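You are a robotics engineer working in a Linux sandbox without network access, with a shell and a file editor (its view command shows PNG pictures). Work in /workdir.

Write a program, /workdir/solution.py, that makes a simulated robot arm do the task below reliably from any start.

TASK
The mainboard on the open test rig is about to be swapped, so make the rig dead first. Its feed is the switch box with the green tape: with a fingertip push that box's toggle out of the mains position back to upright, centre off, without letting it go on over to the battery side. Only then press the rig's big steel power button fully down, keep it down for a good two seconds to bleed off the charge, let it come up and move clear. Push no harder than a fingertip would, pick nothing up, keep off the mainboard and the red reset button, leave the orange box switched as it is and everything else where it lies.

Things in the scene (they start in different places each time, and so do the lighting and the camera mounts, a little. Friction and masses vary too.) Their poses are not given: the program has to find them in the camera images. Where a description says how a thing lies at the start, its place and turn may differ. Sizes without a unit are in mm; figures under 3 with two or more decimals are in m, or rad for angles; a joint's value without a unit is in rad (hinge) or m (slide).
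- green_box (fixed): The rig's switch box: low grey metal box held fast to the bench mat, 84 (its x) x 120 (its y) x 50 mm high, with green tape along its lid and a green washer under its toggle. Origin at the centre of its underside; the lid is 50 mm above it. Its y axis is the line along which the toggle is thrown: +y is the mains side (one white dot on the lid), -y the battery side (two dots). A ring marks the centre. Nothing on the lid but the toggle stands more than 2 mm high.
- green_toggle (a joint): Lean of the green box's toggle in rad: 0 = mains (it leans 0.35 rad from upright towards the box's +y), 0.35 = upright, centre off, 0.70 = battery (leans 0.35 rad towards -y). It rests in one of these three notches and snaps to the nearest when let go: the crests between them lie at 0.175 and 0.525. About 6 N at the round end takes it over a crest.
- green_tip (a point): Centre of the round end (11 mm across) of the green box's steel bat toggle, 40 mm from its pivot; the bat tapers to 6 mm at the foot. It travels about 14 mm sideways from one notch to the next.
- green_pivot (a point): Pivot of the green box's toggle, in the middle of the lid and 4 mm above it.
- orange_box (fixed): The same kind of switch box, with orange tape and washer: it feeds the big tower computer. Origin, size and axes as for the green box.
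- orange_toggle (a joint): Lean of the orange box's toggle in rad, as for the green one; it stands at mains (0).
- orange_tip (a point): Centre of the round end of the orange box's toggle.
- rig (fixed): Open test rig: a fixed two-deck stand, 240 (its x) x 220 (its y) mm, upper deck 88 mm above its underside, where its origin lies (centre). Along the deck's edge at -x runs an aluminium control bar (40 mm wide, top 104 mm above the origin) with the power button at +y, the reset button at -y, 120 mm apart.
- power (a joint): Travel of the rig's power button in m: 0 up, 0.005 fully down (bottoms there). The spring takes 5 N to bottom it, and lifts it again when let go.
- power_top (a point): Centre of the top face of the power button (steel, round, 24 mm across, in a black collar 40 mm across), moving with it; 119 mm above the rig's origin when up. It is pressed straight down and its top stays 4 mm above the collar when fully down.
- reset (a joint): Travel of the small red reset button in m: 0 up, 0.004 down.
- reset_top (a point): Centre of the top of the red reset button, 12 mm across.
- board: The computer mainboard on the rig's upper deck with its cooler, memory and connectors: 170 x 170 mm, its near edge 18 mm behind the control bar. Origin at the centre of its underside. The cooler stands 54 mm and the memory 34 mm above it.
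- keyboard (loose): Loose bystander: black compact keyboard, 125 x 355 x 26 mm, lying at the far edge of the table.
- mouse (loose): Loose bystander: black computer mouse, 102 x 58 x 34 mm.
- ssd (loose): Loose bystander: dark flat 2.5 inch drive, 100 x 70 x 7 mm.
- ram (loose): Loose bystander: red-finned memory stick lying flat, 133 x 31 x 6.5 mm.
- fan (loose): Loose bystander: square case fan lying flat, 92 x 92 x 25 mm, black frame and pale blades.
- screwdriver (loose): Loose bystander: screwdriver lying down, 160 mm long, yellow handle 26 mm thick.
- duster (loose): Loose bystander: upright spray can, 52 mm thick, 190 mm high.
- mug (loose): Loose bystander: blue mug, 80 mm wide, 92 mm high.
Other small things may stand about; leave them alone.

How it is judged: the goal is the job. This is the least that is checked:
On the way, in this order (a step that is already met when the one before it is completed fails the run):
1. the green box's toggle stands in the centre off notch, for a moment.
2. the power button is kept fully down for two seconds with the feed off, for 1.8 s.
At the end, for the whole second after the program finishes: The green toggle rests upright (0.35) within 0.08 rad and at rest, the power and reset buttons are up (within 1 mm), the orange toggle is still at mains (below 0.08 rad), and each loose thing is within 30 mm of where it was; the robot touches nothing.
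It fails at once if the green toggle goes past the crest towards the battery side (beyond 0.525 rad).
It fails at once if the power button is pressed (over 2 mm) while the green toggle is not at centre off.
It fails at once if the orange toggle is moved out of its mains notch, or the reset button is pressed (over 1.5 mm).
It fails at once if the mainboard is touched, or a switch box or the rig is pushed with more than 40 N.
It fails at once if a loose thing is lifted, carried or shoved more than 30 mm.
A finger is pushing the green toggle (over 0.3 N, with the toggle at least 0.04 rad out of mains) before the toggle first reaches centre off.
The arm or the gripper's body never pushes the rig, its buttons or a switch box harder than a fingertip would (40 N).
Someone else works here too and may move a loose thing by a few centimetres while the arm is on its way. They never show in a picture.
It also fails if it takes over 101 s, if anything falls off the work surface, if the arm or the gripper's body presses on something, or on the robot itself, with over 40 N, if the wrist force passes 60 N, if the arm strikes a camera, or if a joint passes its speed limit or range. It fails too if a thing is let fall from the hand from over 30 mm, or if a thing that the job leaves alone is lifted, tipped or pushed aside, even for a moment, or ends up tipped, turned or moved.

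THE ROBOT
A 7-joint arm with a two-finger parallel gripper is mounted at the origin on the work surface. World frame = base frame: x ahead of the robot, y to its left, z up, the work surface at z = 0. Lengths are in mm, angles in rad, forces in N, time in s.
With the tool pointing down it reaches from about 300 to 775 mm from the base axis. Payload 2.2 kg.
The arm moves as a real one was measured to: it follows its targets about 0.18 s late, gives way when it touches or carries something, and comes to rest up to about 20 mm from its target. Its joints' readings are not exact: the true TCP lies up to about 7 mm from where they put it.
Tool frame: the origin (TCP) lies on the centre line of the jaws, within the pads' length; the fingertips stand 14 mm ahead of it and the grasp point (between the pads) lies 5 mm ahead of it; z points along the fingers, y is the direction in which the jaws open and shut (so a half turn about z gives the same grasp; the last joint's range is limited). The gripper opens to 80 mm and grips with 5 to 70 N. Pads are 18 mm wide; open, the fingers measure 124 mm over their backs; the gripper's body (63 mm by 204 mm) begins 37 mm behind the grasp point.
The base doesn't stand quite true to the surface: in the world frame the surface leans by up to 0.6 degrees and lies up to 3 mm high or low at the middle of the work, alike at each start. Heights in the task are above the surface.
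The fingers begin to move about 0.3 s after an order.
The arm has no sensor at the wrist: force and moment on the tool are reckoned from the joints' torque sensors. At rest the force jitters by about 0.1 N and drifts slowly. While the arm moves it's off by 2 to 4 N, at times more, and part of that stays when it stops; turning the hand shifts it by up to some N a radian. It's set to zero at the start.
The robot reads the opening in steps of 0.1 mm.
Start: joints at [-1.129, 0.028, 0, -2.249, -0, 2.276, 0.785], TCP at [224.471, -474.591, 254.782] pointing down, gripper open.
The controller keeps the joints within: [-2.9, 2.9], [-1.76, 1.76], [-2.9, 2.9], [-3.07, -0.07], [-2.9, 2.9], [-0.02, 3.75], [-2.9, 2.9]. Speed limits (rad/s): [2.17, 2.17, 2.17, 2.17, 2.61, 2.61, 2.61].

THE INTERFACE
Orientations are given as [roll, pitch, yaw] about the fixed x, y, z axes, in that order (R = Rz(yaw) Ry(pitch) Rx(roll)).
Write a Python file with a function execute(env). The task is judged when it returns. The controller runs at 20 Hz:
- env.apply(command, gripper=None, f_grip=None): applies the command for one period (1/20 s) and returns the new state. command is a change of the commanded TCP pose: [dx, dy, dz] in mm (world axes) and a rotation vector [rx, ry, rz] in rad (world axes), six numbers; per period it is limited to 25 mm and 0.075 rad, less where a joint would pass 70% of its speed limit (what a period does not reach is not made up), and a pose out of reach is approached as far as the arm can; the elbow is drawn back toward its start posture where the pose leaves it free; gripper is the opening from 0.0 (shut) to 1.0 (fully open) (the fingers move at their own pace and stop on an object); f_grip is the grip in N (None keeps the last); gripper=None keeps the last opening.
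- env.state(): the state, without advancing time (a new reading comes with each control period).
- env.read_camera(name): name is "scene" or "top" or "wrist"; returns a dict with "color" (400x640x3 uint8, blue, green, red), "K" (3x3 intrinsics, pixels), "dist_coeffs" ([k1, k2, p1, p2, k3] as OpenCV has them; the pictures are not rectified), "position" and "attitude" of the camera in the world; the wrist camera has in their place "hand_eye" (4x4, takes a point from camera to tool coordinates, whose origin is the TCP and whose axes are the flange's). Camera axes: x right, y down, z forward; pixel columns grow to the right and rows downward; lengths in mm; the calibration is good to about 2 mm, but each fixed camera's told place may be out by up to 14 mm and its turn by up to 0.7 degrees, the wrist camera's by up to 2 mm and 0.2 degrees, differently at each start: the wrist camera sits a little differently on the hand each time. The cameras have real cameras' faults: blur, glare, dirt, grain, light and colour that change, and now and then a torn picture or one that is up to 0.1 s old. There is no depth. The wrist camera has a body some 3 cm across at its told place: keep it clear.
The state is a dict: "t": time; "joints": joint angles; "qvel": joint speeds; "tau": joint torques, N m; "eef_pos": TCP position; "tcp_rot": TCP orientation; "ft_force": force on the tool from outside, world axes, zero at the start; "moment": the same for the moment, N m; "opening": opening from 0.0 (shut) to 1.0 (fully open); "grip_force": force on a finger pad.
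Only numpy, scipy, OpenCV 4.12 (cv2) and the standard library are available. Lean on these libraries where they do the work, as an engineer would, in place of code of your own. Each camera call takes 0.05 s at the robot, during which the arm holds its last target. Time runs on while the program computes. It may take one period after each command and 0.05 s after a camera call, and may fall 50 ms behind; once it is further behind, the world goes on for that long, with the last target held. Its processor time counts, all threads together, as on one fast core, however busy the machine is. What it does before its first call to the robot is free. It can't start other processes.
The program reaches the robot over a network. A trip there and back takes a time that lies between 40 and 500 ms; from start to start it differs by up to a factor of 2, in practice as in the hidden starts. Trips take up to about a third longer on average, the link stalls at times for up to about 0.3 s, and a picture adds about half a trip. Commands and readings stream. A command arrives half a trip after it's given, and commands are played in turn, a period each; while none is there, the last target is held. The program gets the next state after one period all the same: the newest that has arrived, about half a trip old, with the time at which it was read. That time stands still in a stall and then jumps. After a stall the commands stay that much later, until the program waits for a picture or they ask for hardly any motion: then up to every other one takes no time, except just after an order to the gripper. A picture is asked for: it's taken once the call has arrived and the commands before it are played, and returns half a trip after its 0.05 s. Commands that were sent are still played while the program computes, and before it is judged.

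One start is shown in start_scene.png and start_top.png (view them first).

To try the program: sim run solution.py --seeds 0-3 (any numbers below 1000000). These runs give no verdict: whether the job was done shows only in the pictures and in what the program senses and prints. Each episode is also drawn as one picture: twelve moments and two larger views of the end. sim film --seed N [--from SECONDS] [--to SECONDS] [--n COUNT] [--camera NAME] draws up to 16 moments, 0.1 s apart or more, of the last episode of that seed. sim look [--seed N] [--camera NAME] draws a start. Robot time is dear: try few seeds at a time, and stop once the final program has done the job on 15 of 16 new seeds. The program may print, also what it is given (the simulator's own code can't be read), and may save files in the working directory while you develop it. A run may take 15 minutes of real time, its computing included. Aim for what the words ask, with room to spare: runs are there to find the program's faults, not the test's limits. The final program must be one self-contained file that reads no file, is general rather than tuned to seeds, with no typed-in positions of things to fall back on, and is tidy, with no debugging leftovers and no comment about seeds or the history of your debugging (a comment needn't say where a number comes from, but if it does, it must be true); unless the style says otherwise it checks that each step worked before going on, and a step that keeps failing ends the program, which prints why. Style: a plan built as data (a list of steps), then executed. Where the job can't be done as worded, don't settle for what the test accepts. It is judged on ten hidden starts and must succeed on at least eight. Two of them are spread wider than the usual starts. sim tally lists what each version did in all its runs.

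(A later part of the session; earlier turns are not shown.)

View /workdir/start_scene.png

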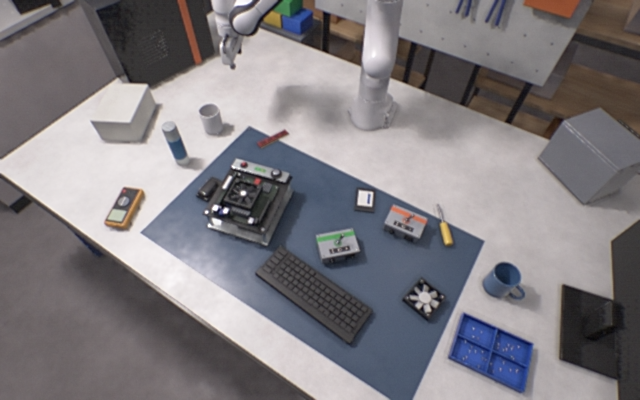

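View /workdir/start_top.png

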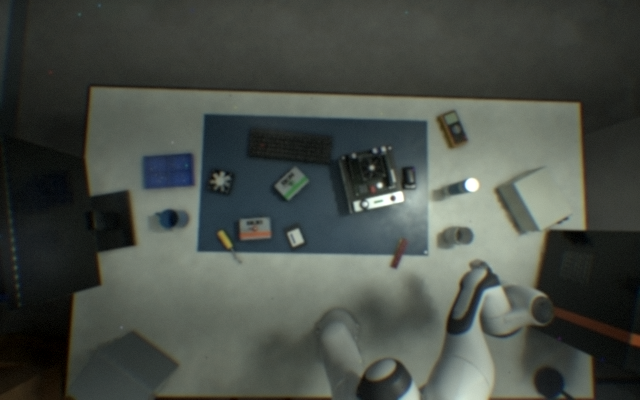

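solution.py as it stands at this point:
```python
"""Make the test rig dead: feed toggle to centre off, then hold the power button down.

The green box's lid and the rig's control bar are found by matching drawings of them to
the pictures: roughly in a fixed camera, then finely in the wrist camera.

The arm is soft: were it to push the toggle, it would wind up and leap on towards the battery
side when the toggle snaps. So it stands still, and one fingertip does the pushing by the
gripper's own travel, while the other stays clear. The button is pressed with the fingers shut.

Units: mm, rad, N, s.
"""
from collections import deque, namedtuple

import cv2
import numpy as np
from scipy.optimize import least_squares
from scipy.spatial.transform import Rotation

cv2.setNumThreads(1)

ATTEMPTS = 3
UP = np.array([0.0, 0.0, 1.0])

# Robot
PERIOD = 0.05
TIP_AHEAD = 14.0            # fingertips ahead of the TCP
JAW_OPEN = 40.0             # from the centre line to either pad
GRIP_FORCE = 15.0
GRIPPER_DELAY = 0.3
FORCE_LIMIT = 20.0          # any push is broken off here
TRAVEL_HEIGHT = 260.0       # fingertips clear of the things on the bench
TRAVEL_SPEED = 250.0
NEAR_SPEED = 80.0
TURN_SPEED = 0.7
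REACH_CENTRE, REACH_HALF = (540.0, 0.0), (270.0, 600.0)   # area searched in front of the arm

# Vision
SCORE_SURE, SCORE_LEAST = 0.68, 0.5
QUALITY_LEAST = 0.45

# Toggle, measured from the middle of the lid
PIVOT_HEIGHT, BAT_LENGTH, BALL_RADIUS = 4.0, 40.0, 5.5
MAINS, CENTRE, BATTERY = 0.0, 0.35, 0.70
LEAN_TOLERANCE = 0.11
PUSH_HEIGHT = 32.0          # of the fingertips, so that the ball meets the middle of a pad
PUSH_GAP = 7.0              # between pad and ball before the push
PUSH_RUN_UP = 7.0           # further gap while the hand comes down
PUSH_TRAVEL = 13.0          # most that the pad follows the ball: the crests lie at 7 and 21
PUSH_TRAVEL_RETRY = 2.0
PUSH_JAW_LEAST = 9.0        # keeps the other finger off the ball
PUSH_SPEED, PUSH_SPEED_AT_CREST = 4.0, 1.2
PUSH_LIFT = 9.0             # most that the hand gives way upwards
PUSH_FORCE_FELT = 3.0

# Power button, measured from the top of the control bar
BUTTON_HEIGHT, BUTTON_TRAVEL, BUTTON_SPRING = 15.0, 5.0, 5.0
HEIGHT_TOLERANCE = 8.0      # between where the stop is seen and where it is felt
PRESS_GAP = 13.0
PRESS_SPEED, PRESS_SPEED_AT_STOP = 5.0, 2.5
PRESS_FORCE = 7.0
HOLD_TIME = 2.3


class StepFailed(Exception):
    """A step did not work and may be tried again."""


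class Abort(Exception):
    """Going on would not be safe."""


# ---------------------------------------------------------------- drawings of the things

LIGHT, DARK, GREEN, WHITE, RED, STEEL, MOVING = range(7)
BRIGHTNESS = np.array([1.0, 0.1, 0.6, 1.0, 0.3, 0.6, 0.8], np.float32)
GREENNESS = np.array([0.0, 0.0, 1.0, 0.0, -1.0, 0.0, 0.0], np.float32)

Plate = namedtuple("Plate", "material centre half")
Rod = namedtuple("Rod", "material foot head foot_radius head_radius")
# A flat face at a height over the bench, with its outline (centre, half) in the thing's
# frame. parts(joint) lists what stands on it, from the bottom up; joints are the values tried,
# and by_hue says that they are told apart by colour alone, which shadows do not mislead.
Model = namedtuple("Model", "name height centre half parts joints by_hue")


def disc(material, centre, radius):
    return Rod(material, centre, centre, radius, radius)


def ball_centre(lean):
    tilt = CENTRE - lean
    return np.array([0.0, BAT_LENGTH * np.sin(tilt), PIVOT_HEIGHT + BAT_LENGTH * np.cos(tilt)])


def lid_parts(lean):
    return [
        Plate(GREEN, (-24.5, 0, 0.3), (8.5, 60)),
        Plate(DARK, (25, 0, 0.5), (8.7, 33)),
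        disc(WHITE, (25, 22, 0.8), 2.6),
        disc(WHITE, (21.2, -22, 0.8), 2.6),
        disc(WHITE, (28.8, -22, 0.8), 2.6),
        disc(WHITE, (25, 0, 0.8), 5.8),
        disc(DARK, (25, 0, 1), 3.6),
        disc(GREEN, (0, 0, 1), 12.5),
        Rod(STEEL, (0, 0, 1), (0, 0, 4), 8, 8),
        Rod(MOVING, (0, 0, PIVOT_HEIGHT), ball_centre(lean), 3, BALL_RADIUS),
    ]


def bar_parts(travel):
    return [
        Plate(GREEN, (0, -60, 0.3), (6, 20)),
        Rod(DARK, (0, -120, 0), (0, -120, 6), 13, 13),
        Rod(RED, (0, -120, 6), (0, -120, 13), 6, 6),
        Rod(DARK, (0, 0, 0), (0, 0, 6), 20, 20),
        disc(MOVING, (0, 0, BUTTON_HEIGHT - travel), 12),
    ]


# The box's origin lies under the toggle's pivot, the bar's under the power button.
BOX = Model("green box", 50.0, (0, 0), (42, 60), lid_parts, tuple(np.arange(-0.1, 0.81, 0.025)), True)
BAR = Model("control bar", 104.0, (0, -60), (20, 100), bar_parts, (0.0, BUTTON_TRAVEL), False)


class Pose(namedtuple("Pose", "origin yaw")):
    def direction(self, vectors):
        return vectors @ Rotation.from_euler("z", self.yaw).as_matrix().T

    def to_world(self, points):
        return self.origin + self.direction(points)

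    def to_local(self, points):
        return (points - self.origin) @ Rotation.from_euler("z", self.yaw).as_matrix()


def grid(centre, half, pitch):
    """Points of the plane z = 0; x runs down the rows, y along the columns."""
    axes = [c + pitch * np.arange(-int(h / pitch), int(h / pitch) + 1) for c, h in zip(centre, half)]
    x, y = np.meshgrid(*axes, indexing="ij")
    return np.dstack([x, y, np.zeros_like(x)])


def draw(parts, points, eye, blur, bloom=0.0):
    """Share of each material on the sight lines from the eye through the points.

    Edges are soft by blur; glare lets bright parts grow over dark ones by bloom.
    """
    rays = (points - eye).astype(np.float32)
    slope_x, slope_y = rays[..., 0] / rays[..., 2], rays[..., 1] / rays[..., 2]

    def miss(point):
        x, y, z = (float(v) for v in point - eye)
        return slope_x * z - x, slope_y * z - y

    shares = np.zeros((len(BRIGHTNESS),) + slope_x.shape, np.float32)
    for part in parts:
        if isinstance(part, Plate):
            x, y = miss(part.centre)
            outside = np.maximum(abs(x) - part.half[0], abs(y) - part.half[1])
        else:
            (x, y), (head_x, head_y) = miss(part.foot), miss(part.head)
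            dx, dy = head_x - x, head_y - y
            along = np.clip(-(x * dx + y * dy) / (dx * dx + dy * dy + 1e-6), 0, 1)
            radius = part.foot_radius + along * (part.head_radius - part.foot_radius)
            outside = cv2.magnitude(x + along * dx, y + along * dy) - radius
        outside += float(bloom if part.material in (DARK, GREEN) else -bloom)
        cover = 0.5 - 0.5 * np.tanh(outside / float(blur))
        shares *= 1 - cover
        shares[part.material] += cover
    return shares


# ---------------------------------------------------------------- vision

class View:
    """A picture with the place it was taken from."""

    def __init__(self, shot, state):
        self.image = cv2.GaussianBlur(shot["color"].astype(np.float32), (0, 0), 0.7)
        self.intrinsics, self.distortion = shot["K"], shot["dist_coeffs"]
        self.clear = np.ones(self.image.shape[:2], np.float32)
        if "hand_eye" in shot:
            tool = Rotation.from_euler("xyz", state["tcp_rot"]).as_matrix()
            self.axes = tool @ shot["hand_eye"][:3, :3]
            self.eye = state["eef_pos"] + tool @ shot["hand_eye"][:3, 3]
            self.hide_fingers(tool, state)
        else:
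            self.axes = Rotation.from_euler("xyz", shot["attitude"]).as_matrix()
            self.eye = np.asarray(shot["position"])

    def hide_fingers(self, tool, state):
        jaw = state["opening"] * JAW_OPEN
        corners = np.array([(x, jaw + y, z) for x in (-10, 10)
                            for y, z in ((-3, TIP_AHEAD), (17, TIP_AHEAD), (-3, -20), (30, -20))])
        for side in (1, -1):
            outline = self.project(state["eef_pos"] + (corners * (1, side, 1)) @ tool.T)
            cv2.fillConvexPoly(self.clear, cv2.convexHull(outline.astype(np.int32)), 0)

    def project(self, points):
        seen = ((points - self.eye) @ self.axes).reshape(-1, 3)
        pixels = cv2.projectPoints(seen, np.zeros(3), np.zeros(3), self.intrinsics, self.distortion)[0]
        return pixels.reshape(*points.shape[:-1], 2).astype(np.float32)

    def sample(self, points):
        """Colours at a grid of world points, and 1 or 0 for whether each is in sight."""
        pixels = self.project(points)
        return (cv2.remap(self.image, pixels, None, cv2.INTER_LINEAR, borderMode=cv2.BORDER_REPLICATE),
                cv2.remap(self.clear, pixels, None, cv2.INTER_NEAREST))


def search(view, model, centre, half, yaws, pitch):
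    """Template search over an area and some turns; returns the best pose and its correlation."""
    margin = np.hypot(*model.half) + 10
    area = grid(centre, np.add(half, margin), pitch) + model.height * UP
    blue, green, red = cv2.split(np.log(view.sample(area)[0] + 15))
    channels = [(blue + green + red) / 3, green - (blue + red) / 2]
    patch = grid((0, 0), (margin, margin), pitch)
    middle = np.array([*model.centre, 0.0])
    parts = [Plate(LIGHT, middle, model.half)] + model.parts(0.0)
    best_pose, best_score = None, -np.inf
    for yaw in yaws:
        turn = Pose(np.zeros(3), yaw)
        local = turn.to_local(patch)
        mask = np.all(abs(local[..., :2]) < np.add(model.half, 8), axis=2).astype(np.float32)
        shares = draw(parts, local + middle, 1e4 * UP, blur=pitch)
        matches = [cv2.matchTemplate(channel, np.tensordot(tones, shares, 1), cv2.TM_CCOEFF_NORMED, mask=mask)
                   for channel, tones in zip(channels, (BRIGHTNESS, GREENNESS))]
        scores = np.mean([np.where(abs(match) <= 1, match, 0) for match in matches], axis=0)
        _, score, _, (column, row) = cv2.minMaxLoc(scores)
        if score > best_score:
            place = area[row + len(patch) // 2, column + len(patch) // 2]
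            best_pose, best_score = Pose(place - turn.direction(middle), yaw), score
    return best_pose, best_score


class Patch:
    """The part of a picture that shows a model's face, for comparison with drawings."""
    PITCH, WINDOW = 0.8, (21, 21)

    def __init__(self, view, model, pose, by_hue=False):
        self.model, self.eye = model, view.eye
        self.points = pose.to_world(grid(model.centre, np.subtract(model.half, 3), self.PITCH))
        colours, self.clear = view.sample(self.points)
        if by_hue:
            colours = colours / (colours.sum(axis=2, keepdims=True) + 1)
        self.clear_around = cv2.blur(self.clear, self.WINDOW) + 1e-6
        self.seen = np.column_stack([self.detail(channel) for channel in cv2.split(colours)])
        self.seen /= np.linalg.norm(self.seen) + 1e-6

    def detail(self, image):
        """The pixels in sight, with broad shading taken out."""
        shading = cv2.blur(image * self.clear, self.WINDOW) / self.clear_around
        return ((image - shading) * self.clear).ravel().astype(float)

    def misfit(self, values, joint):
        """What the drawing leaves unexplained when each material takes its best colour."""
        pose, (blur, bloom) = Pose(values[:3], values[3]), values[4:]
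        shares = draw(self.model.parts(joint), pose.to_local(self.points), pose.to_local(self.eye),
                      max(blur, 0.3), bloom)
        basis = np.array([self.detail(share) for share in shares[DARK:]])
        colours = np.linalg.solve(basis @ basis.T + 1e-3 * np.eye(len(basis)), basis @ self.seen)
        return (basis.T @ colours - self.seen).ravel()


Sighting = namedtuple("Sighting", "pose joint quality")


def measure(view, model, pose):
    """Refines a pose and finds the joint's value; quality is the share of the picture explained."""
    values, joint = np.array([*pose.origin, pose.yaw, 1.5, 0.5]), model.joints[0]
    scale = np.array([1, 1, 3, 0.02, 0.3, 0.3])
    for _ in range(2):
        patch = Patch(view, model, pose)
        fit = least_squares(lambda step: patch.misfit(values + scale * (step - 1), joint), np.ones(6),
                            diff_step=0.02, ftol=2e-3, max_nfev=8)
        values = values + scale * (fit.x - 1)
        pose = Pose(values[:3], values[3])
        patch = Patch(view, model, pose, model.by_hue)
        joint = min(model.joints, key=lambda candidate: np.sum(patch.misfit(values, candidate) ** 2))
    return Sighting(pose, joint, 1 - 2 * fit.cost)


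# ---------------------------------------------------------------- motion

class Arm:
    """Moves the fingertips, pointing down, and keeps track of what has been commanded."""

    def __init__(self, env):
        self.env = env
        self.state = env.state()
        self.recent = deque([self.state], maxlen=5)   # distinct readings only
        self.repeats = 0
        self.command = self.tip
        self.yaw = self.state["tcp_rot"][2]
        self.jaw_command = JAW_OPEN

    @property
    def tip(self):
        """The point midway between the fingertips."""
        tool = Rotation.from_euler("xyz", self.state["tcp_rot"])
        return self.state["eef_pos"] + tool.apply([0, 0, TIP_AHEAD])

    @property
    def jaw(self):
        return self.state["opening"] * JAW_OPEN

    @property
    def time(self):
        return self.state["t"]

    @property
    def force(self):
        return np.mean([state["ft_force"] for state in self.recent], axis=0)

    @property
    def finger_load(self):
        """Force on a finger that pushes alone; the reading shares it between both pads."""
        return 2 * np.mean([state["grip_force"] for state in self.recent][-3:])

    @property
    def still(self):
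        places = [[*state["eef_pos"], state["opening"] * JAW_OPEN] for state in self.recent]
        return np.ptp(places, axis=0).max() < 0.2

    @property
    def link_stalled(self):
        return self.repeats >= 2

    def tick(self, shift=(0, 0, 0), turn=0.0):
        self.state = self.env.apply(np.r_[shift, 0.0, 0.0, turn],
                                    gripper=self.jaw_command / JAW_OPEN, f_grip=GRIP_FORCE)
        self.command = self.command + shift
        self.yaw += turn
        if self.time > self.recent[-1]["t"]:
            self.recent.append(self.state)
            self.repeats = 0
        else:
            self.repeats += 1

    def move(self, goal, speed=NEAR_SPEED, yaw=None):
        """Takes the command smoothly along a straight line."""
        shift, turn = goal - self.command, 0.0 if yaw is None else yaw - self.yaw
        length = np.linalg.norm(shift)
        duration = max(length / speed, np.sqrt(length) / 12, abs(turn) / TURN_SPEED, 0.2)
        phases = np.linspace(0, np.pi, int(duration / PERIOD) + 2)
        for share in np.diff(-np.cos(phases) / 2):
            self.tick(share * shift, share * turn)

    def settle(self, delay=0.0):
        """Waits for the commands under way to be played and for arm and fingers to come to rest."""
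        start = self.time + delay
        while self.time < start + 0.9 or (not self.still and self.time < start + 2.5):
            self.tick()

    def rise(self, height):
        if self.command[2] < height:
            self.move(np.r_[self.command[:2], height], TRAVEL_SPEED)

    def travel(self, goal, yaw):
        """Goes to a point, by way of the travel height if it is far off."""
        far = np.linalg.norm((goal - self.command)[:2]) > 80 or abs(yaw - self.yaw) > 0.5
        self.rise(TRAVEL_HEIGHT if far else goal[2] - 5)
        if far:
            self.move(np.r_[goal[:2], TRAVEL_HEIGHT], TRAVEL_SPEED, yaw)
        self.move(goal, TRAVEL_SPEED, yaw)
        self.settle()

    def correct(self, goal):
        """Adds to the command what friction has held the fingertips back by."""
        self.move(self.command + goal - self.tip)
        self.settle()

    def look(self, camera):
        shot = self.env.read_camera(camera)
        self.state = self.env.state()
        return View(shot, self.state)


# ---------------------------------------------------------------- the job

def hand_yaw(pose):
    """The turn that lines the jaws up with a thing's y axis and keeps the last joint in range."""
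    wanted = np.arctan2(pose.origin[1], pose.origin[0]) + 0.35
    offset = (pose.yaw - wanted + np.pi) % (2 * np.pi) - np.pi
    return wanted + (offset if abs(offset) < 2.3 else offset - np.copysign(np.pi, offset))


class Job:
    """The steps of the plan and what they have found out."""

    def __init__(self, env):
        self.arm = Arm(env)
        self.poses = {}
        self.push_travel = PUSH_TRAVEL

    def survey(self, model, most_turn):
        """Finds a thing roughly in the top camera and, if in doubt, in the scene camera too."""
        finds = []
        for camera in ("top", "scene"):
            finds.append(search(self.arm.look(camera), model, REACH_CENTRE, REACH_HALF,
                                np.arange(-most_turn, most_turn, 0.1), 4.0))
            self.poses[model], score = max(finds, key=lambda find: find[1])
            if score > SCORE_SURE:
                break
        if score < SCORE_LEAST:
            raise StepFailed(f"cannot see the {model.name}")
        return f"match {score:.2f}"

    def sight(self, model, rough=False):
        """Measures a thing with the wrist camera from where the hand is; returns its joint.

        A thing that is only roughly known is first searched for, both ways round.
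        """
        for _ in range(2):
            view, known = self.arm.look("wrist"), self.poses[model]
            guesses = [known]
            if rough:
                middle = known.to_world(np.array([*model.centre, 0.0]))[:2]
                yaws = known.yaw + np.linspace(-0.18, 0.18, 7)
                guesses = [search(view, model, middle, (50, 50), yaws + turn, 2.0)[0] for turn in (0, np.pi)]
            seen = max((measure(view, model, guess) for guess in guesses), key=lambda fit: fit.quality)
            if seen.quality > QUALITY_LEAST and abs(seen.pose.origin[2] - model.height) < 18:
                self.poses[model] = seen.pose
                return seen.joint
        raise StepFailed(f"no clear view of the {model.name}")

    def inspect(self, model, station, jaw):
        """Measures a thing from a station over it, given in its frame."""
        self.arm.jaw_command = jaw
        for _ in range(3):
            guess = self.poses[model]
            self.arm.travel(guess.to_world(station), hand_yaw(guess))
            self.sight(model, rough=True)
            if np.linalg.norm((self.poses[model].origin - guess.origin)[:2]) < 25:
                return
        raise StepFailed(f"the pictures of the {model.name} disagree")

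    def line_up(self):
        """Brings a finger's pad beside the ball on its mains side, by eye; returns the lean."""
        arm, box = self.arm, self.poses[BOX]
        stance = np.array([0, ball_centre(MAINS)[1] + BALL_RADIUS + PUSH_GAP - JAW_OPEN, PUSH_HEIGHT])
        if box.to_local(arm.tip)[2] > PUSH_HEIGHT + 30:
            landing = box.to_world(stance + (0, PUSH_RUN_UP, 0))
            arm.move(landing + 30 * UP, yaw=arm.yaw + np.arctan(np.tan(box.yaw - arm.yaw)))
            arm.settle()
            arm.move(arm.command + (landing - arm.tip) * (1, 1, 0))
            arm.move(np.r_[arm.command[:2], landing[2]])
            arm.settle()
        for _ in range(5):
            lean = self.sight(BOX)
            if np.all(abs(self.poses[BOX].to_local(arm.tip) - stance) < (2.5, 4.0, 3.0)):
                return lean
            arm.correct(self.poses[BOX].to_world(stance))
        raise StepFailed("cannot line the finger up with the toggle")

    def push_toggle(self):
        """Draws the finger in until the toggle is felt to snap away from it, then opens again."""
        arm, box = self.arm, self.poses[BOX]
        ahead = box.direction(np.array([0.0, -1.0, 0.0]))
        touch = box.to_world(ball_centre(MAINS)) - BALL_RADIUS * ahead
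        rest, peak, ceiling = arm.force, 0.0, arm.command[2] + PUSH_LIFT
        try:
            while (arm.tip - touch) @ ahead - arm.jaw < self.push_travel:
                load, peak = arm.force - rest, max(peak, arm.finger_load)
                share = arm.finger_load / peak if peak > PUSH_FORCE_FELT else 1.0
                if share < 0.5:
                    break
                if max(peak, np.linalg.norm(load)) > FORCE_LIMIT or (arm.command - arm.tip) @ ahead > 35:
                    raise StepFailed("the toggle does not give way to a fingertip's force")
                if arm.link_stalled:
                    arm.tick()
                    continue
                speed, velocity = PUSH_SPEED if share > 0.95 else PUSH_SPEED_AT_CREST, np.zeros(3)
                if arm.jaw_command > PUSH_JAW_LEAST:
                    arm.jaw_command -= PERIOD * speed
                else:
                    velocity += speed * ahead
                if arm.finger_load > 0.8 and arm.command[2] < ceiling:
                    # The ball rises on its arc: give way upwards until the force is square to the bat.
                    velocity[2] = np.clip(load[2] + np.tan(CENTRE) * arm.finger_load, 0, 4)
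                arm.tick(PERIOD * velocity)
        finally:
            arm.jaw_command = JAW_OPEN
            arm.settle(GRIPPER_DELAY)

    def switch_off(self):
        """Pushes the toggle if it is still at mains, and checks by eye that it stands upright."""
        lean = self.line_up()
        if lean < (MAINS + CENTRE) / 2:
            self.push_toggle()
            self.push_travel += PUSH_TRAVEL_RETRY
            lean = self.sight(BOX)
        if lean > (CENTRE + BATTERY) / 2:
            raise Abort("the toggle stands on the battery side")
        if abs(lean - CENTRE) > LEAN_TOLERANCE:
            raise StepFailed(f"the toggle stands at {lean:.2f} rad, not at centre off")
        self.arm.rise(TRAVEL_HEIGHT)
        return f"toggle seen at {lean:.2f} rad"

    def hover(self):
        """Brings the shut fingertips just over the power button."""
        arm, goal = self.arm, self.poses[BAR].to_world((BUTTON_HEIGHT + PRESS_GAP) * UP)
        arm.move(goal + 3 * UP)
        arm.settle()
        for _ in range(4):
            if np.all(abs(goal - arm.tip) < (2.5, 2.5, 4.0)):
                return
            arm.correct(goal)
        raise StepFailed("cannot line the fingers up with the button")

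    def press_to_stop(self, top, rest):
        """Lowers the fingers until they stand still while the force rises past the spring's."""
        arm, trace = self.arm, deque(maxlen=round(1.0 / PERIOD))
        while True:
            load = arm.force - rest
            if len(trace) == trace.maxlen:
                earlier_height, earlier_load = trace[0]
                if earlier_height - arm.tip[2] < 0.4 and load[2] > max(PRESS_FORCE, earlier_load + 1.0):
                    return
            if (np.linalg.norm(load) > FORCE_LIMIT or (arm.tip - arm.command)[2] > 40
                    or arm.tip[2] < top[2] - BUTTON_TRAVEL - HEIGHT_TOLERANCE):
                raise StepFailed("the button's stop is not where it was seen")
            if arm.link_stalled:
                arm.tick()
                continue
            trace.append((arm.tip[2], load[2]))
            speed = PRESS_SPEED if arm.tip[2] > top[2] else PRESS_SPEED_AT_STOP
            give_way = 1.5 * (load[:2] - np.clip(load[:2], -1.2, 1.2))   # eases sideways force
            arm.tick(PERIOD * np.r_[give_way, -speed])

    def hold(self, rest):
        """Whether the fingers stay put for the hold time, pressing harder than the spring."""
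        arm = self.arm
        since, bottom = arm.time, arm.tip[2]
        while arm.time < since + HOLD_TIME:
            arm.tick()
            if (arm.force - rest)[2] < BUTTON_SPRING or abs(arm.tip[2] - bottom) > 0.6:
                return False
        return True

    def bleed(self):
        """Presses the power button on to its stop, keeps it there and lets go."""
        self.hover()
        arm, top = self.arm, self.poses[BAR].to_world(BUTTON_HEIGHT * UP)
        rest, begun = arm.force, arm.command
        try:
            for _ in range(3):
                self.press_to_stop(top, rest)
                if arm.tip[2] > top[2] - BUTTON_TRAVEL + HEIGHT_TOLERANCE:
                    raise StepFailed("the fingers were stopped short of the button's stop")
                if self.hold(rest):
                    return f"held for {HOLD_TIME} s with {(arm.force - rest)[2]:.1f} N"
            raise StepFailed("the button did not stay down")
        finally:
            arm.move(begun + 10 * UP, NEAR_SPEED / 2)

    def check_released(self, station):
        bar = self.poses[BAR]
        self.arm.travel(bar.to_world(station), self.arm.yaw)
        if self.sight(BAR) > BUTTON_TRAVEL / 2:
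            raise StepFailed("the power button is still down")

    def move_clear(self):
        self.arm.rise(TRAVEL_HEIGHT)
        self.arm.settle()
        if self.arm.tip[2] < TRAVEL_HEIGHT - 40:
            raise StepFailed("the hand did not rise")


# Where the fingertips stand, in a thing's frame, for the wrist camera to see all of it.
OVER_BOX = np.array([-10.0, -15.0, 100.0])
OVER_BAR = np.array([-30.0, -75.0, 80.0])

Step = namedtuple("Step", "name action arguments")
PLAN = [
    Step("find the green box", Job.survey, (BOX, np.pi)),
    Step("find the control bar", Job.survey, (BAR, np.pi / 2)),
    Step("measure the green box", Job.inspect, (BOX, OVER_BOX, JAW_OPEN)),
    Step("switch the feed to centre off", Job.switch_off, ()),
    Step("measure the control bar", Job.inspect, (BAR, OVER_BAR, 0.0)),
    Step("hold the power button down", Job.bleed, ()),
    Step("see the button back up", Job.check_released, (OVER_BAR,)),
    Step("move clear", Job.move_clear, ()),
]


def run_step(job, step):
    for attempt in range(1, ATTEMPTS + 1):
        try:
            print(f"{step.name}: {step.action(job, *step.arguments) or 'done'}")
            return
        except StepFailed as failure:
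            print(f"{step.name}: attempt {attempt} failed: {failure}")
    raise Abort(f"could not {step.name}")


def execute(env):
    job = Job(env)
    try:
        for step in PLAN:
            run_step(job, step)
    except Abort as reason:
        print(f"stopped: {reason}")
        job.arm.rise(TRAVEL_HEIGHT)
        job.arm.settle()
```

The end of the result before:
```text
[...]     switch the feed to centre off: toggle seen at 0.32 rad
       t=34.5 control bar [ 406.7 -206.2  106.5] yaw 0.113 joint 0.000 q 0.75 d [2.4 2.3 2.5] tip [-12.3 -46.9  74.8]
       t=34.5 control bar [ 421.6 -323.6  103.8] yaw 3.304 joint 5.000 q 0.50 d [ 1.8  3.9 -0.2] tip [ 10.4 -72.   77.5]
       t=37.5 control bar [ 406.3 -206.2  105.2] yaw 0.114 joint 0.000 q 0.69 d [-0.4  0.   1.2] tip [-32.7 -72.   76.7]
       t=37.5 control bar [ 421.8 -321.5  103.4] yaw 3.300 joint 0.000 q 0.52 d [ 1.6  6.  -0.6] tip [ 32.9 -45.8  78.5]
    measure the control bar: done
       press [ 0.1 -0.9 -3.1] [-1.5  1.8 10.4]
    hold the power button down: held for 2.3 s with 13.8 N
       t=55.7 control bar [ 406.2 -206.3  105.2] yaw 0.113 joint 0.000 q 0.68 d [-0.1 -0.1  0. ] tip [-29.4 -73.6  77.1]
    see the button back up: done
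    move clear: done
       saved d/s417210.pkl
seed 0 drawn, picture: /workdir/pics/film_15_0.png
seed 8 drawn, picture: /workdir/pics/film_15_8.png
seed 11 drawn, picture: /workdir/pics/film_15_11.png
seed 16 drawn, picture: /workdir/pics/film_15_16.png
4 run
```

```bash
cd /workdir; python3 - <<'E'
s=open('solution.py').read()
def rep(a,b):
    global s
    assert s.count(a)==1,a
    s=s.replace(a,b)
i=s.index('            seen = max((measure'); j=s.index('                self.poses[model] = seen.pose')
s=s[:i]+'''            fits = [measure(view, model, guess) for guess in guesses]
            sound = [fit for fit, guess in zip(fits, guesses) if fit.quality > QUALITY_LEAST
                     and np.linalg.norm(fit.pose.origin - guess.origin) < (18 if rough else 8)]
            if sound:
                seen = max(sound, key=lambda fit: fit.quality)
'''+s[j:]
rep('(2.5, 4.0, 3.0)','(3.0, 4.0, 3.0)')
rep('''        for _ in range(4):
            if np.all(abs(goal - arm.tip) < (2.5, 2.5, 4.0))''','''        for _ in range(6):
            if np.all(abs(goal - arm.tip) < (2.5, 2.5, 4.0))''')
rep('QUALITY_LEAST = 0.45','QUALITY_LEAST = 0.5')
open('solution.py','w').write(s)
E
cat solution.py
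```

```bash
cd /workdir; sim run solution.py --seeds 1000-1005
```

```text
"""Make the test rig dead: feed toggle to centre off, then hold the power button down.

The green box's lid and the rig's control bar are found by matching drawings of them to
the pictures: roughly in a fixed camera, then finely in the wrist camera.

The arm is soft: were it to push the toggle, it would wind up and leap on towards the battery
side when the toggle snaps. So it stands still, and one fingertip does the pushing by the
gripper's own travel, while the other stays clear. The button is pressed with the fingers shut.

Units: mm, rad, N, s.
"""
from collections import deque, namedtuple

import cv2
import numpy as np
from scipy.optimize import least_squares
from scipy.spatial.transform import Rotation

cv2.setNumThreads(1)

ATTEMPTS = 3
UP = np.array([0.0, 0.0, 1.0])

# Robot
PERIOD = 0.05
TIP_AHEAD = 14.0            # fingertips ahead of the TCP
JAW_OPEN = 40.0             # from the centre line to either pad
GRIP_FORCE = 15.0
GRIPPER_DELAY = 0.3
FORCE_LIMIT = 20.0          # any push is broken off here
TRAVEL_HEIGHT = 260.0       # fingertips clear of the things on the bench
TRAVEL_SPEED = 250.0
NEAR_SPEED = 80.0
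TURN_SPEED = 0.7
REACH_CENTRE, REACH_HALF = (540.0, 0.0), (270.0, 600.0)   # area searched in front of the arm

# Vision
SCORE_SURE, SCORE_LEAST = 0.68, 0.5
QUALITY_LEAST = 0.5

# Toggle, measured from the middle of the lid
PIVOT_HEIGHT, BAT_LENGTH, BALL_RADIUS = 4.0, 40.0, 5.5
MAINS, CENTRE, BATTERY = 0.0, 0.35, 0.70
LEAN_TOLERANCE = 0.11
PUSH_HEIGHT = 32.0          # of the fingertips, so that the ball meets the middle of a pad
PUSH_GAP = 7.0              # between pad and ball before the push
PUSH_RUN_UP = 7.0           # further gap while the hand comes down
PUSH_TRAVEL = 13.0          # most that the pad follows the ball: the crests lie at 7 and 21
PUSH_TRAVEL_RETRY = 2.0
PUSH_JAW_LEAST = 9.0        # keeps the other finger off the ball
PUSH_SPEED, PUSH_SPEED_AT_CREST = 4.0, 1.2
PUSH_LIFT = 9.0             # most that the hand gives way upwards
PUSH_FORCE_FELT = 3.0

# Power button, measured from the top of the control bar
BUTTON_HEIGHT, BUTTON_TRAVEL, BUTTON_SPRING = 15.0, 5.0, 5.0
HEIGHT_TOLERANCE = 8.0      # between where the stop is seen and where it is felt
PRESS_GAP = 13.0
PRESS_SPEED, PRESS_SPEED_AT_STOP = 5.0, 2.5
PRESS_FORCE = 7.0
HOLD_TIME = 2.3


class StepFailed(Exception):
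    """A step did not work and may be tried again."""


class Abort(Exception):
    """Going on would not be safe."""


# ---------------------------------------------------------------- drawings of the things

LIGHT, DARK, GREEN, WHITE, RED, STEEL, MOVING = range(7)
BRIGHTNESS = np.array([1.0, 0.1, 0.6, 1.0, 0.3, 0.6, 0.8], np.float32)
GREENNESS = np.array([0.0, 0.0, 1.0, 0.0, -1.0, 0.0, 0.0], np.float32)

Plate = namedtuple("Plate", "material centre half")
Rod = namedtuple("Rod", "material foot head foot_radius head_radius")
# A flat face at a height over the bench, with its outline (centre, half) in the thing's
# frame. parts(joint) lists what stands on it, from the bottom up; joints are the values tried,
# and by_hue says that they are told apart by colour alone, which shadows do not mislead.
Model = namedtuple("Model", "name height centre half parts joints by_hue")


def disc(material, centre, radius):
    return Rod(material, centre, centre, radius, radius)


def ball_centre(lean):
    tilt = CENTRE - lean
    return np.array([0.0, BAT_LENGTH * np.sin(tilt), PIVOT_HEIGHT + BAT_LENGTH * np.cos(tilt)])


def lid_parts(lean):
    return [
        Plate(GREEN, (-24.5, 0, 0.3), (8.5, 60)),
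        Plate(DARK, (25, 0, 0.5), (8.7, 33)),
        disc(WHITE, (25, 22, 0.8), 2.6),
        disc(WHITE, (21.2, -22, 0.8), 2.6),
        disc(WHITE, (28.8, -22, 0.8), 2.6),
        disc(WHITE, (25, 0, 0.8), 5.8),
        disc(DARK, (25, 0, 1), 3.6),
        disc(GREEN, (0, 0, 1), 12.5),
        Rod(STEEL, (0, 0, 1), (0, 0, 4), 8, 8),
        Rod(MOVING, (0, 0, PIVOT_HEIGHT), ball_centre(lean), 3, BALL_RADIUS),
    ]


def bar_parts(travel):
    return [
        Plate(GREEN, (0, -60, 0.3), (6, 20)),
        Rod(DARK, (0, -120, 0), (0, -120, 6), 13, 13),
        Rod(RED, (0, -120, 6), (0, -120, 13), 6, 6),
        Rod(DARK, (0, 0, 0), (0, 0, 6), 20, 20),
        disc(MOVING, (0, 0, BUTTON_HEIGHT - travel), 12),
    ]


# The box's origin lies under the toggle's pivot, the bar's under the power button.
BOX = Model("green box", 50.0, (0, 0), (42, 60), lid_parts, tuple(np.arange(-0.1, 0.81, 0.025)), True)
BAR = Model("control bar", 104.0, (0, -60), (20, 100), bar_parts, (0.0, BUTTON_TRAVEL), False)


class Pose(namedtuple("Pose", "origin yaw")):
    def direction(self, vectors):
        return vectors @ Rotation.from_euler("z", self.yaw).as_matrix().T

    def to_world(self, points):
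        return self.origin + self.direction(points)

    def to_local(self, points):
        return (points - self.origin) @ Rotation.from_euler("z", self.yaw).as_matrix()


def grid(centre, half, pitch):
    """Points of the plane z = 0; x runs down the rows, y along the columns."""
    axes = [c + pitch * np.arange(-int(h / pitch), int(h / pitch) + 1) for c, h in zip(centre, half)]
    x, y = np.meshgrid(*axes, indexing="ij")
    return np.dstack([x, y, np.zeros_like(x)])


def draw(parts, points, eye, blur, bloom=0.0):
    """Share of each material on the sight lines from the eye through the points.

    Edges are soft by blur; glare lets bright parts grow over dark ones by bloom.
    """
    rays = (points - eye).astype(np.float32)
    slope_x, slope_y = rays[..., 0] / rays[..., 2], rays[..., 1] / rays[..., 2]

    def miss(point):
        x, y, z = (float(v) for v in point - eye)
        return slope_x * z - x, slope_y * z - y

    shares = np.zeros((len(BRIGHTNESS),) + slope_x.shape, np.float32)
    for part in parts:
        if isinstance(part, Plate):
            x, y = miss(part.centre)
            outside = np.maximum(abs(x) - part.half[0], abs(y) - part.half[1])
        else:
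            (x, y), (head_x, head_y) = miss(part.foot), miss(part.head)
            dx, dy = head_x - x, head_y - y
            along = np.clip(-(x * dx + y * dy) / (dx * dx + dy * dy + 1e-6), 0, 1)
            radius = part.foot_radius + along * (part.head_radius - part.foot_radius)
            outside = cv2.magnitude(x + along * dx, y + along * dy) - radius
        outside += float(bloom if part.material in (DARK, GREEN) else -bloom)
        cover = 0.5 - 0.5 * np.tanh(outside / float(blur))
        shares *= 1 - cover
        shares[part.material] += cover
    return shares


# ---------------------------------------------------------------- vision

class View:
    """A picture with the place it was taken from."""

    def __init__(self, shot, state):
        self.image = cv2.GaussianBlur(shot["color"].astype(np.float32), (0, 0), 0.7)
        self.intrinsics, self.distortion = shot["K"], shot["dist_coeffs"]
        self.clear = np.ones(self.image.shape[:2], np.float32)
        if "hand_eye" in shot:
            tool = Rotation.from_euler("xyz", state["tcp_rot"]).as_matrix()
            self.axes = tool @ shot["hand_eye"][:3, :3]
            self.eye = state["eef_pos"] + tool @ shot["hand_eye"][:3, 3]
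            self.hide_fingers(tool, state)
        else:
            self.axes = Rotation.from_euler("xyz", shot["attitude"]).as_matrix()
            self.eye = np.asarray(shot["position"])

    def hide_fingers(self, tool, state):
        jaw = state["opening"] * JAW_OPEN
        corners = np.array([(x, jaw + y, z) for x in (-10, 10)
                            for y, z in ((-3, TIP_AHEAD), (17, TIP_AHEAD), (-3, -20), (30, -20))])
        for side in (1, -1):
            outline = self.project(state["eef_pos"] + (corners * (1, side, 1)) @ tool.T)
            cv2.fillConvexPoly(self.clear, cv2.convexHull(outline.astype(np.int32)), 0)

    def project(self, points):
        seen = ((points - self.eye) @ self.axes).reshape(-1, 3)
        pixels = cv2.projectPoints(seen, np.zeros(3), np.zeros(3), self.intrinsics, self.distortion)[0]
        return pixels.reshape(*points.shape[:-1], 2).astype(np.float32)

    def sample(self, points):
        """Colours at a grid of world points, and 1 or 0 for whether each is in sight."""
        pixels = self.project(points)
        return (cv2.remap(self.image, pixels, None, cv2.INTER_LINEAR, borderMode=cv2.BORDER_REPLICATE),
                cv2.remap(self.clear, pixels, None, cv2.INTER_NEAREST))


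def search(view, model, centre, half, yaws, pitch):
    """Template search over an area and some turns; returns the best pose and its correlation."""
    margin = np.hypot(*model.half) + 10
    area = grid(centre, np.add(half, margin), pitch) + model.height * UP
    blue, green, red = cv2.split(np.log(view.sample(area)[0] + 15))
    channels = [(blue + green + red) / 3, green - (blue + red) / 2]
    patch = grid((0, 0), (margin, margin), pitch)
    middle = np.array([*model.centre, 0.0])
    parts = [Plate(LIGHT, middle, model.half)] + model.parts(0.0)
    best_pose, best_score = None, -np.inf
    for yaw in yaws:
        turn = Pose(np.zeros(3), yaw)
        local = turn.to_local(patch)
        mask = np.all(abs(local[..., :2]) < np.add(model.half, 8), axis=2).astype(np.float32)
        shares = draw(parts, local + middle, 1e4 * UP, blur=pitch)
        matches = [cv2.matchTemplate(channel, np.tensordot(tones, shares, 1), cv2.TM_CCOEFF_NORMED, mask=mask)
                   for channel, tones in zip(channels, (BRIGHTNESS, GREENNESS))]
        scores = np.mean([np.where(abs(match) <= 1, match, 0) for match in matches], axis=0)
        _, score, _, (column, row) = cv2.minMaxLoc(scores)
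        if score > best_score:
            place = area[row + len(patch) // 2, column + len(patch) // 2]
            best_pose, best_score = Pose(place - turn.direction(middle), yaw), score
    return best_pose, best_score


class Patch:
    """The part of a picture that shows a model's face, for comparison with drawings."""
    PITCH, WINDOW = 0.8, (21, 21)

    def __init__(self, view, model, pose, by_hue=False):
        self.model, self.eye = model, view.eye
        self.points = pose.to_world(grid(model.centre, np.subtract(model.half, 3), self.PITCH))
        colours, self.clear = view.sample(self.points)
        if by_hue:
            colours = colours / (colours.sum(axis=2, keepdims=True) + 1)
        self.clear_around = cv2.blur(self.clear, self.WINDOW) + 1e-6
        self.seen = np.column_stack([self.detail(channel) for channel in cv2.split(colours)])
        self.seen /= np.linalg.norm(self.seen) + 1e-6

    def detail(self, image):
        """The pixels in sight, with broad shading taken out."""
        shading = cv2.blur(image * self.clear, self.WINDOW) / self.clear_around
        return ((image - shading) * self.clear).ravel().astype(float)

    def misfit(self, values, joint):
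        """What the drawing leaves unexplained when each material takes its best colour."""
        pose, (blur, bloom) = Pose(values[:3], values[3]), values[4:]
        shares = draw(self.model.parts(joint), pose.to_local(self.points), pose.to_local(self.eye),
                      max(blur, 0.3), bloom)
        basis = np.array([self.detail(share) for share in shares[DARK:]])
        colours = np.linalg.solve(basis @ basis.T + 1e-3 * np.eye(len(basis)), basis @ self.seen)
        return (basis.T @ colours - self.seen).ravel()


Sighting = namedtuple("Sighting", "pose joint quality")


def measure(view, model, pose):
    """Refines a pose and finds the joint's value; quality is the share of the picture explained."""
    values, joint = np.array([*pose.origin, pose.yaw, 1.5, 0.5]), model.joints[0]
    scale = np.array([1, 1, 3, 0.02, 0.3, 0.3])
    for _ in range(2):
        patch = Patch(view, model, pose)
        fit = least_squares(lambda step: patch.misfit(values + scale * (step - 1), joint), np.ones(6),
                            diff_step=0.02, ftol=2e-3, max_nfev=8)
        values = values + scale * (fit.x - 1)
        pose = Pose(values[:3], values[3])
        patch = Patch(view, model, pose, model.by_hue)
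        joint = min(model.joints, key=lambda candidate: np.sum(patch.misfit(values, candidate) ** 2))
    return Sighting(pose, joint, 1 - 2 * fit.cost)


# ---------------------------------------------------------------- motion

class Arm:
    """Moves the fingertips, pointing down, and keeps track of what has been commanded."""

    def __init__(self, env):
        self.env = env
        self.state = env.state()
        self.recent = deque([self.state], maxlen=5)   # distinct readings only
        self.repeats = 0
        self.command = self.tip
        self.yaw = self.state["tcp_rot"][2]
        self.jaw_command = JAW_OPEN

    @property
    def tip(self):
        """The point midway between the fingertips."""
        tool = Rotation.from_euler("xyz", self.state["tcp_rot"])
        return self.state["eef_pos"] + tool.apply([0, 0, TIP_AHEAD])

    @property
    def jaw(self):
        return self.state["opening"] * JAW_OPEN

    @property
    def time(self):
        return self.state["t"]

    @property
    def force(self):
        return np.mean([state["ft_force"] for state in self.recent], axis=0)

    @property
    def finger_load(self):
        """Force on a finger that pushes alone; the reading shares it between both pads."""
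        return 2 * np.mean([state["grip_force"] for state in self.recent][-3:])

    @property
    def still(self):
        places = [[*state["eef_pos"], state["opening"] * JAW_OPEN] for state in self.recent]
        return np.ptp(places, axis=0).max() < 0.2

    @property
    def link_stalled(self):
        return self.repeats >= 2

    def tick(self, shift=(0, 0, 0), turn=0.0):
        self.state = self.env.apply(np.r_[shift, 0.0, 0.0, turn],
                                    gripper=self.jaw_command / JAW_OPEN, f_grip=GRIP_FORCE)
        self.command = self.command + shift
        self.yaw += turn
        if self.time > self.recent[-1]["t"]:
            self.recent.append(self.state)
            self.repeats = 0
        else:
            self.repeats += 1

    def move(self, goal, speed=NEAR_SPEED, yaw=None):
        """Takes the command smoothly along a straight line."""
        shift, turn = goal - self.command, 0.0 if yaw is None else yaw - self.yaw
        length = np.linalg.norm(shift)
        duration = max(length / speed, np.sqrt(length) / 12, abs(turn) / TURN_SPEED, 0.2)
        phases = np.linspace(0, np.pi, int(duration / PERIOD) + 2)
        for share in np.diff(-np.cos(phases) / 2):
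            self.tick(share * shift, share * turn)

    def settle(self, delay=0.0):
        """Waits for the commands under way to be played and for arm and fingers to come to rest."""
        start = self.time + delay
        while self.time < start + 0.9 or (not self.still and self.time < start + 2.5):
            self.tick()

    def rise(self, height):
        if self.command[2] < height:
            self.move(np.r_[self.command[:2], height], TRAVEL_SPEED)

    def travel(self, goal, yaw):
        """Goes to a point, by way of the travel height if it is far off."""
        far = np.linalg.norm((goal - self.command)[:2]) > 80 or abs(yaw - self.yaw) > 0.5
        self.rise(TRAVEL_HEIGHT if far else goal[2] - 5)
        if far:
            self.move(np.r_[goal[:2], TRAVEL_HEIGHT], TRAVEL_SPEED, yaw)
        self.move(goal, TRAVEL_SPEED, yaw)
        self.settle()

    def correct(self, goal):
        """Adds to the command what friction has held the fingertips back by."""
        self.move(self.command + goal - self.tip)
        self.settle()

    def look(self, camera):
        shot = self.env.read_camera(camera)
        self.state = self.env.state()
        return View(shot, self.state)


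# ---------------------------------------------------------------- the job

def hand_yaw(pose):
    """The turn that lines the jaws up with a thing's y axis and keeps the last joint in range."""
    wanted = np.arctan2(pose.origin[1], pose.origin[0]) + 0.35
    offset = (pose.yaw - wanted + np.pi) % (2 * np.pi) - np.pi
    return wanted + (offset if abs(offset) < 2.3 else offset - np.copysign(np.pi, offset))


class Job:
    """The steps of the plan and what they have found out."""

    def __init__(self, env):
        self.arm = Arm(env)
        self.poses = {}
        self.push_travel = PUSH_TRAVEL

    def survey(self, model, most_turn):
        """Finds a thing roughly in the top camera and, if in doubt, in the scene camera too."""
        finds = []
        for camera in ("top", "scene"):
            finds.append(search(self.arm.look(camera), model, REACH_CENTRE, REACH_HALF,
                                np.arange(-most_turn, most_turn, 0.1), 4.0))
            self.poses[model], score = max(finds, key=lambda find: find[1])
            if score > SCORE_SURE:
                break
        if score < SCORE_LEAST:
            raise StepFailed(f"cannot see the {model.name}")
        return f"match {score:.2f}"

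    def sight(self, model, rough=False):
        """Measures a thing with the wrist camera from where the hand is; returns its joint.

        A thing that is only roughly known is first searched for, both ways round.
        """
        for _ in range(2):
            view, known = self.arm.look("wrist"), self.poses[model]
            guesses = [known]
            if rough:
                middle = known.to_world(np.array([*model.centre, 0.0]))[:2]
                yaws = known.yaw + np.linspace(-0.18, 0.18, 7)
                guesses = [search(view, model, middle, (50, 50), yaws + turn, 2.0)[0] for turn in (0, np.pi)]
            fits = [measure(view, model, guess) for guess in guesses]
            sound = [fit for fit, guess in zip(fits, guesses) if fit.quality > QUALITY_LEAST
                     and np.linalg.norm(fit.pose.origin - guess.origin) < (18 if rough else 8)]
            if sound:
                seen = max(sound, key=lambda fit: fit.quality)
                self.poses[model] = seen.pose
                return seen.joint
        raise StepFailed(f"no clear view of the {model.name}")

    def inspect(self, model, station, jaw):
        """Measures a thing from a station over it, given in its frame."""
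        self.arm.jaw_command = jaw
        for _ in range(3):
            guess = self.poses[model]
            self.arm.travel(guess.to_world(station), hand_yaw(guess))
            self.sight(model, rough=True)
            if np.linalg.norm((self.poses[model].origin - guess.origin)[:2]) < 25:
                return
        raise StepFailed(f"the pictures of the {model.name} disagree")

    def line_up(self):
        """Brings a finger's pad beside the ball on its mains side, by eye; returns the lean."""
        arm, box = self.arm, self.poses[BOX]
        stance = np.array([0, ball_centre(MAINS)[1] + BALL_RADIUS + PUSH_GAP - JAW_OPEN, PUSH_HEIGHT])
        if box.to_local(arm.tip)[2] > PUSH_HEIGHT + 30:
            landing = box.to_world(stance + (0, PUSH_RUN_UP, 0))
            arm.move(landing + 30 * UP, yaw=arm.yaw + np.arctan(np.tan(box.yaw - arm.yaw)))
            arm.settle()
            arm.move(arm.command + (landing - arm.tip) * (1, 1, 0))
            arm.move(np.r_[arm.command[:2], landing[2]])
            arm.settle()
        for _ in range(5):
            lean = self.sight(BOX)
            if np.all(abs(self.poses[BOX].to_local(arm.tip) - stance) < (3.0, 4.0, 3.0)):
                return lean
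            arm.correct(self.poses[BOX].to_world(stance))
        raise StepFailed("cannot line the finger up with the toggle")

    def push_toggle(self):
        """Draws the finger in until the toggle is felt to snap away from it, then opens again."""
        arm, box = self.arm, self.poses[BOX]
        ahead = box.direction(np.array([0.0, -1.0, 0.0]))
        touch = box.to_world(ball_centre(MAINS)) - BALL_RADIUS * ahead
        rest, peak, ceiling = arm.force, 0.0, arm.command[2] + PUSH_LIFT
        try:
            while (arm.tip - touch) @ ahead - arm.jaw < self.push_travel:
                load, peak = arm.force - rest, max(peak, arm.finger_load)
                share = arm.finger_load / peak if peak > PUSH_FORCE_FELT else 1.0
                if share < 0.5:
                    break
                if max(peak, np.linalg.norm(load)) > FORCE_LIMIT or (arm.command - arm.tip) @ ahead > 35:
                    raise StepFailed("the toggle does not give way to a fingertip's force")
                if arm.link_stalled:
                    arm.tick()
                    continue
                speed, velocity = PUSH_SPEED if share > 0.95 else PUSH_SPEED_AT_CREST, np.zeros(3)
                if arm.jaw_command > PUSH_JAW_LEAST:
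                    arm.jaw_command -= PERIOD * speed
                else:
                    velocity += speed * ahead
                if arm.finger_load > 0.8 and arm.command[2] < ceiling:
                    # The ball rises on its arc: give way upwards until the force is square to the bat.
                    velocity[2] = np.clip(load[2] + np.tan(CENTRE) * arm.finger_load, 0, 4)
                arm.tick(PERIOD * velocity)
        finally:
            arm.jaw_command = JAW_OPEN
            arm.settle(GRIPPER_DELAY)

    def switch_off(self):
        """Pushes the toggle if it is still at mains, and checks by eye that it stands upright."""
        lean = self.line_up()
        if lean < (MAINS + CENTRE) / 2:
            self.push_toggle()
            self.push_travel += PUSH_TRAVEL_RETRY
            lean = self.sight(BOX)
        if lean > (CENTRE + BATTERY) / 2:
            raise Abort("the toggle stands on the battery side")
        if abs(lean - CENTRE) > LEAN_TOLERANCE:
            raise StepFailed(f"the toggle stands at {lean:.2f} rad, not at centre off")
        self.arm.rise(TRAVEL_HEIGHT)
        return f"toggle seen at {lean:.2f} rad"

    def hover(self):
        """Brings the shut fingertips just over the power button."""
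        arm, goal = self.arm, self.poses[BAR].to_world((BUTTON_HEIGHT + PRESS_GAP) * UP)
        arm.move(goal + 3 * UP)
        arm.settle()
        for _ in range(6):
            if np.all(abs(goal - arm.tip) < (2.5, 2.5, 4.0)):
                return
            arm.correct(goal)
        raise StepFailed("cannot line the fingers up with the button")

    def press_to_stop(self, top, rest):
        """Lowers the fingers until they stand still while the force rises past the spring's."""
        arm, trace = self.arm, deque(maxlen=round(1.0 / PERIOD))
        while True:
            load = arm.force - rest
            if len(trace) == trace.maxlen:
                earlier_height, earlier_load = trace[0]
                if earlier_height - arm.tip[2] < 0.4 and load[2] > max(PRESS_FORCE, earlier_load + 1.0):
                    return
            if (np.linalg.norm(load) > FORCE_LIMIT or (arm.tip - arm.command)[2] > 40
                    or arm.tip[2] < top[2] - BUTTON_TRAVEL - HEIGHT_TOLERANCE):
                raise StepFailed("the button's stop is not where it was seen")
            if arm.link_stalled:
                arm.tick()
                continue
            trace.append((arm.tip[2], load[2]))
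            speed = PRESS_SPEED if arm.tip[2] > top[2] else PRESS_SPEED_AT_STOP
            give_way = 1.5 * (load[:2] - np.clip(load[:2], -1.2, 1.2))   # eases sideways force
            arm.tick(PERIOD * np.r_[give_way, -speed])

    def hold(self, rest):
        """Whether the fingers stay put for the hold time, pressing harder than the spring."""
        arm = self.arm
        since, bottom = arm.time, arm.tip[2]
        while arm.time < since + HOLD_TIME:
            arm.tick()
            if (arm.force - rest)[2] < BUTTON_SPRING or abs(arm.tip[2] - bottom) > 0.6:
                return False
        return True

    def bleed(self):
        """Presses the power button on to its stop, keeps it there and lets go."""
        self.hover()
        arm, top = self.arm, self.poses[BAR].to_world(BUTTON_HEIGHT * UP)
        rest, begun = arm.force, arm.command
        try:
            for _ in range(3):
                self.press_to_stop(top, rest)
                if arm.tip[2] > top[2] - BUTTON_TRAVEL + HEIGHT_TOLERANCE:
                    raise StepFailed("the fingers were stopped short of the button's stop")
                if self.hold(rest):
                    return f"held for {HOLD_TIME} s with {(arm.force - rest)[2]:.1f} N"
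            raise StepFailed("the button did not stay down")
        finally:
            arm.move(begun + 10 * UP, NEAR_SPEED / 2)

    def check_released(self, station):
        bar = self.poses[BAR]
        self.arm.travel(bar.to_world(station), self.arm.yaw)
        if self.sight(BAR) > BUTTON_TRAVEL / 2:
            raise StepFailed("the power button is still down")

    def move_clear(self):
        self.arm.rise(TRAVEL_HEIGHT)
        self.arm.settle()
        if self.arm.tip[2] < TRAVEL_HEIGHT - 40:
            raise StepFailed("the hand did not rise")


# Where the fingertips stand, in a thing's frame, for the wrist camera to see all of it.
OVER_BOX = np.array([-10.0, -15.0, 100.0])
OVER_BAR = np.array([-30.0, -75.0, 80.0])

Step = namedtuple("Step", "name action arguments")
PLAN = [
    Step("find the green box", Job.survey, (BOX, np.pi)),
    Step("find the control bar", Job.survey, (BAR, np.pi / 2)),
    Step("measure the green box", Job.inspect, (BOX, OVER_BOX, JAW_OPEN)),
    Step("switch the feed to centre off", Job.switch_off, ()),
    Step("measure the control bar", Job.inspect, (BAR, OVER_BAR, 0.0)),
    Step("hold the power button down", Job.bleed, ()),
    Step("see the button back up", Job.check_released, (OVER_BAR,)),
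    Step("move clear", Job.move_clear, ()),
]


def run_step(job, step):
    for attempt in range(1, ATTEMPTS + 1):
        try:
            print(f"{step.name}: {step.action(job, *step.arguments) or 'done'}")
            return
        except StepFailed as failure:
            print(f"{step.name}: attempt {attempt} failed: {failure}")
    raise Abort(f"could not {step.name}")


def execute(env):
    job = Job(env)
    try:
        for step in PLAN:
            run_step(job, step)
    except Abort as reason:
        print(f"stopped: {reason}")
        job.arm.rise(TRAVEL_HEIGHT)
        job.arm.settle()
```

```text
seed 1000: ran (57.23 s, 3.77 s of it while the program computed)
  peaks (forces smoothed over 0.04 s; joint_speed as a share of its limit): {'wrist_N': 14.5, 'joint_speed': 0.37}
  printed:
    find the green box: match 0.79
    find the control bar: match 0.83
    measure the green box: done
    switch the feed to centre off: toggle seen at 0.35 rad
    measure the control bar: done
    hold the power button down: held for 2.3 s with 13.5 N
    see the button back up: done
    move clear: done
seed 1001: ran (61.78 s, 4.04 s of it while the program computed)
  peaks (forces smoothed over 0.04 s; joint_speed as a share of its limit): {'wrist_N': 11.66, 'joint_speed': 0.48}
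  printed:
    find the green box: match 0.88
    find the control bar: match 0.86
    measure the green box: done
    switch the feed to centre off: toggle seen at 0.35 rad
    measure the control bar: done
    hold the power button down: held for 2.3 s with 11.5 N
    see the button back up: done
    move clear: done
seed 1002: ran (54.33 s, 3.64 s of it while the program computed)
  peaks (forces smoothed over 0.04 s; joint_speed as a share of its limit): {'wrist_N': 13.33, 'joint_speed': 0.48}
  printed:
    find the green box: match 0.87
    find the control bar: match 0.85
    measure the green box: done
    switch the feed to centre off: toggle seen at 0.35 rad
    measure the control bar: done
    hold the power button down: held for 2.3 s with 11.4 N
    see the button back up: done
    move clear: done
seed 1003: ran (55.38 s, 3.67 s of it while the program computed)
  peaks (forces smoothed over 0.04 s; joint_speed as a share of its limit): {'wrist_N': 13.32, 'joint_speed': 0.35}
  printed:
    find the green box: match 0.84
    find the control bar: match 0.88
    measure the green box: done
    switch the feed to centre off: toggle seen at 0.35 rad
    measure the control bar: done
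    hold the power button down: held for 2.3 s with 12.5 N
    see the button back up: done
    move clear: done
seed 1004: ran (44.87 s, 3.3 s of it while the program computed)
  peaks (forces smoothed over 0.04 s; joint_speed as a share of its limit): {'wrist_N': 8.37, 'joint_speed': 0.31}
  printed:
    find the green box: match 0.89
    find the control bar: match 0.87
    measure the green box: done
    switch the feed to centre off: toggle seen at 0.40 rad
    measure the control bar: done
    hold the power button down: held for 2.3 s with 8.7 N
    see the button back up: done
    move clear: done
seed 1005: ran (53.79 s, 3.32 s of it while the program computed)
  peaks (forces smoothed over 0.04 s; joint_speed as a share of its limit): {'wrist_N': 12.29, 'joint_speed': 0.27}
  printed:
    find the green box: match 0.90
    find the control bar: match 0.79
    measure the green box: done
    switch the feed to centre off: toggle seen at 0.35 rad
    measure the control bar: done
    hold the power button down: held for 2.3 s with 12.5 N
    see the button back up: done
    move clear: done
seed 1000 drawn, picture: /workdir/pics/film_21_1000.png
seed 1001 drawn, picture: /workdir/pics/film_21_1001.png
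seed 1002 drawn, picture: /workdir/pics/film_21_1002.png
seed 1003 drawn, picture: /workdir/pics/film_21_1003.png
seed 1004 drawn, picture: /workdir/pics/film_21_1004.png
seed 1005 drawn, picture: /workdir/pics/film_21_1005.png
6 run
```

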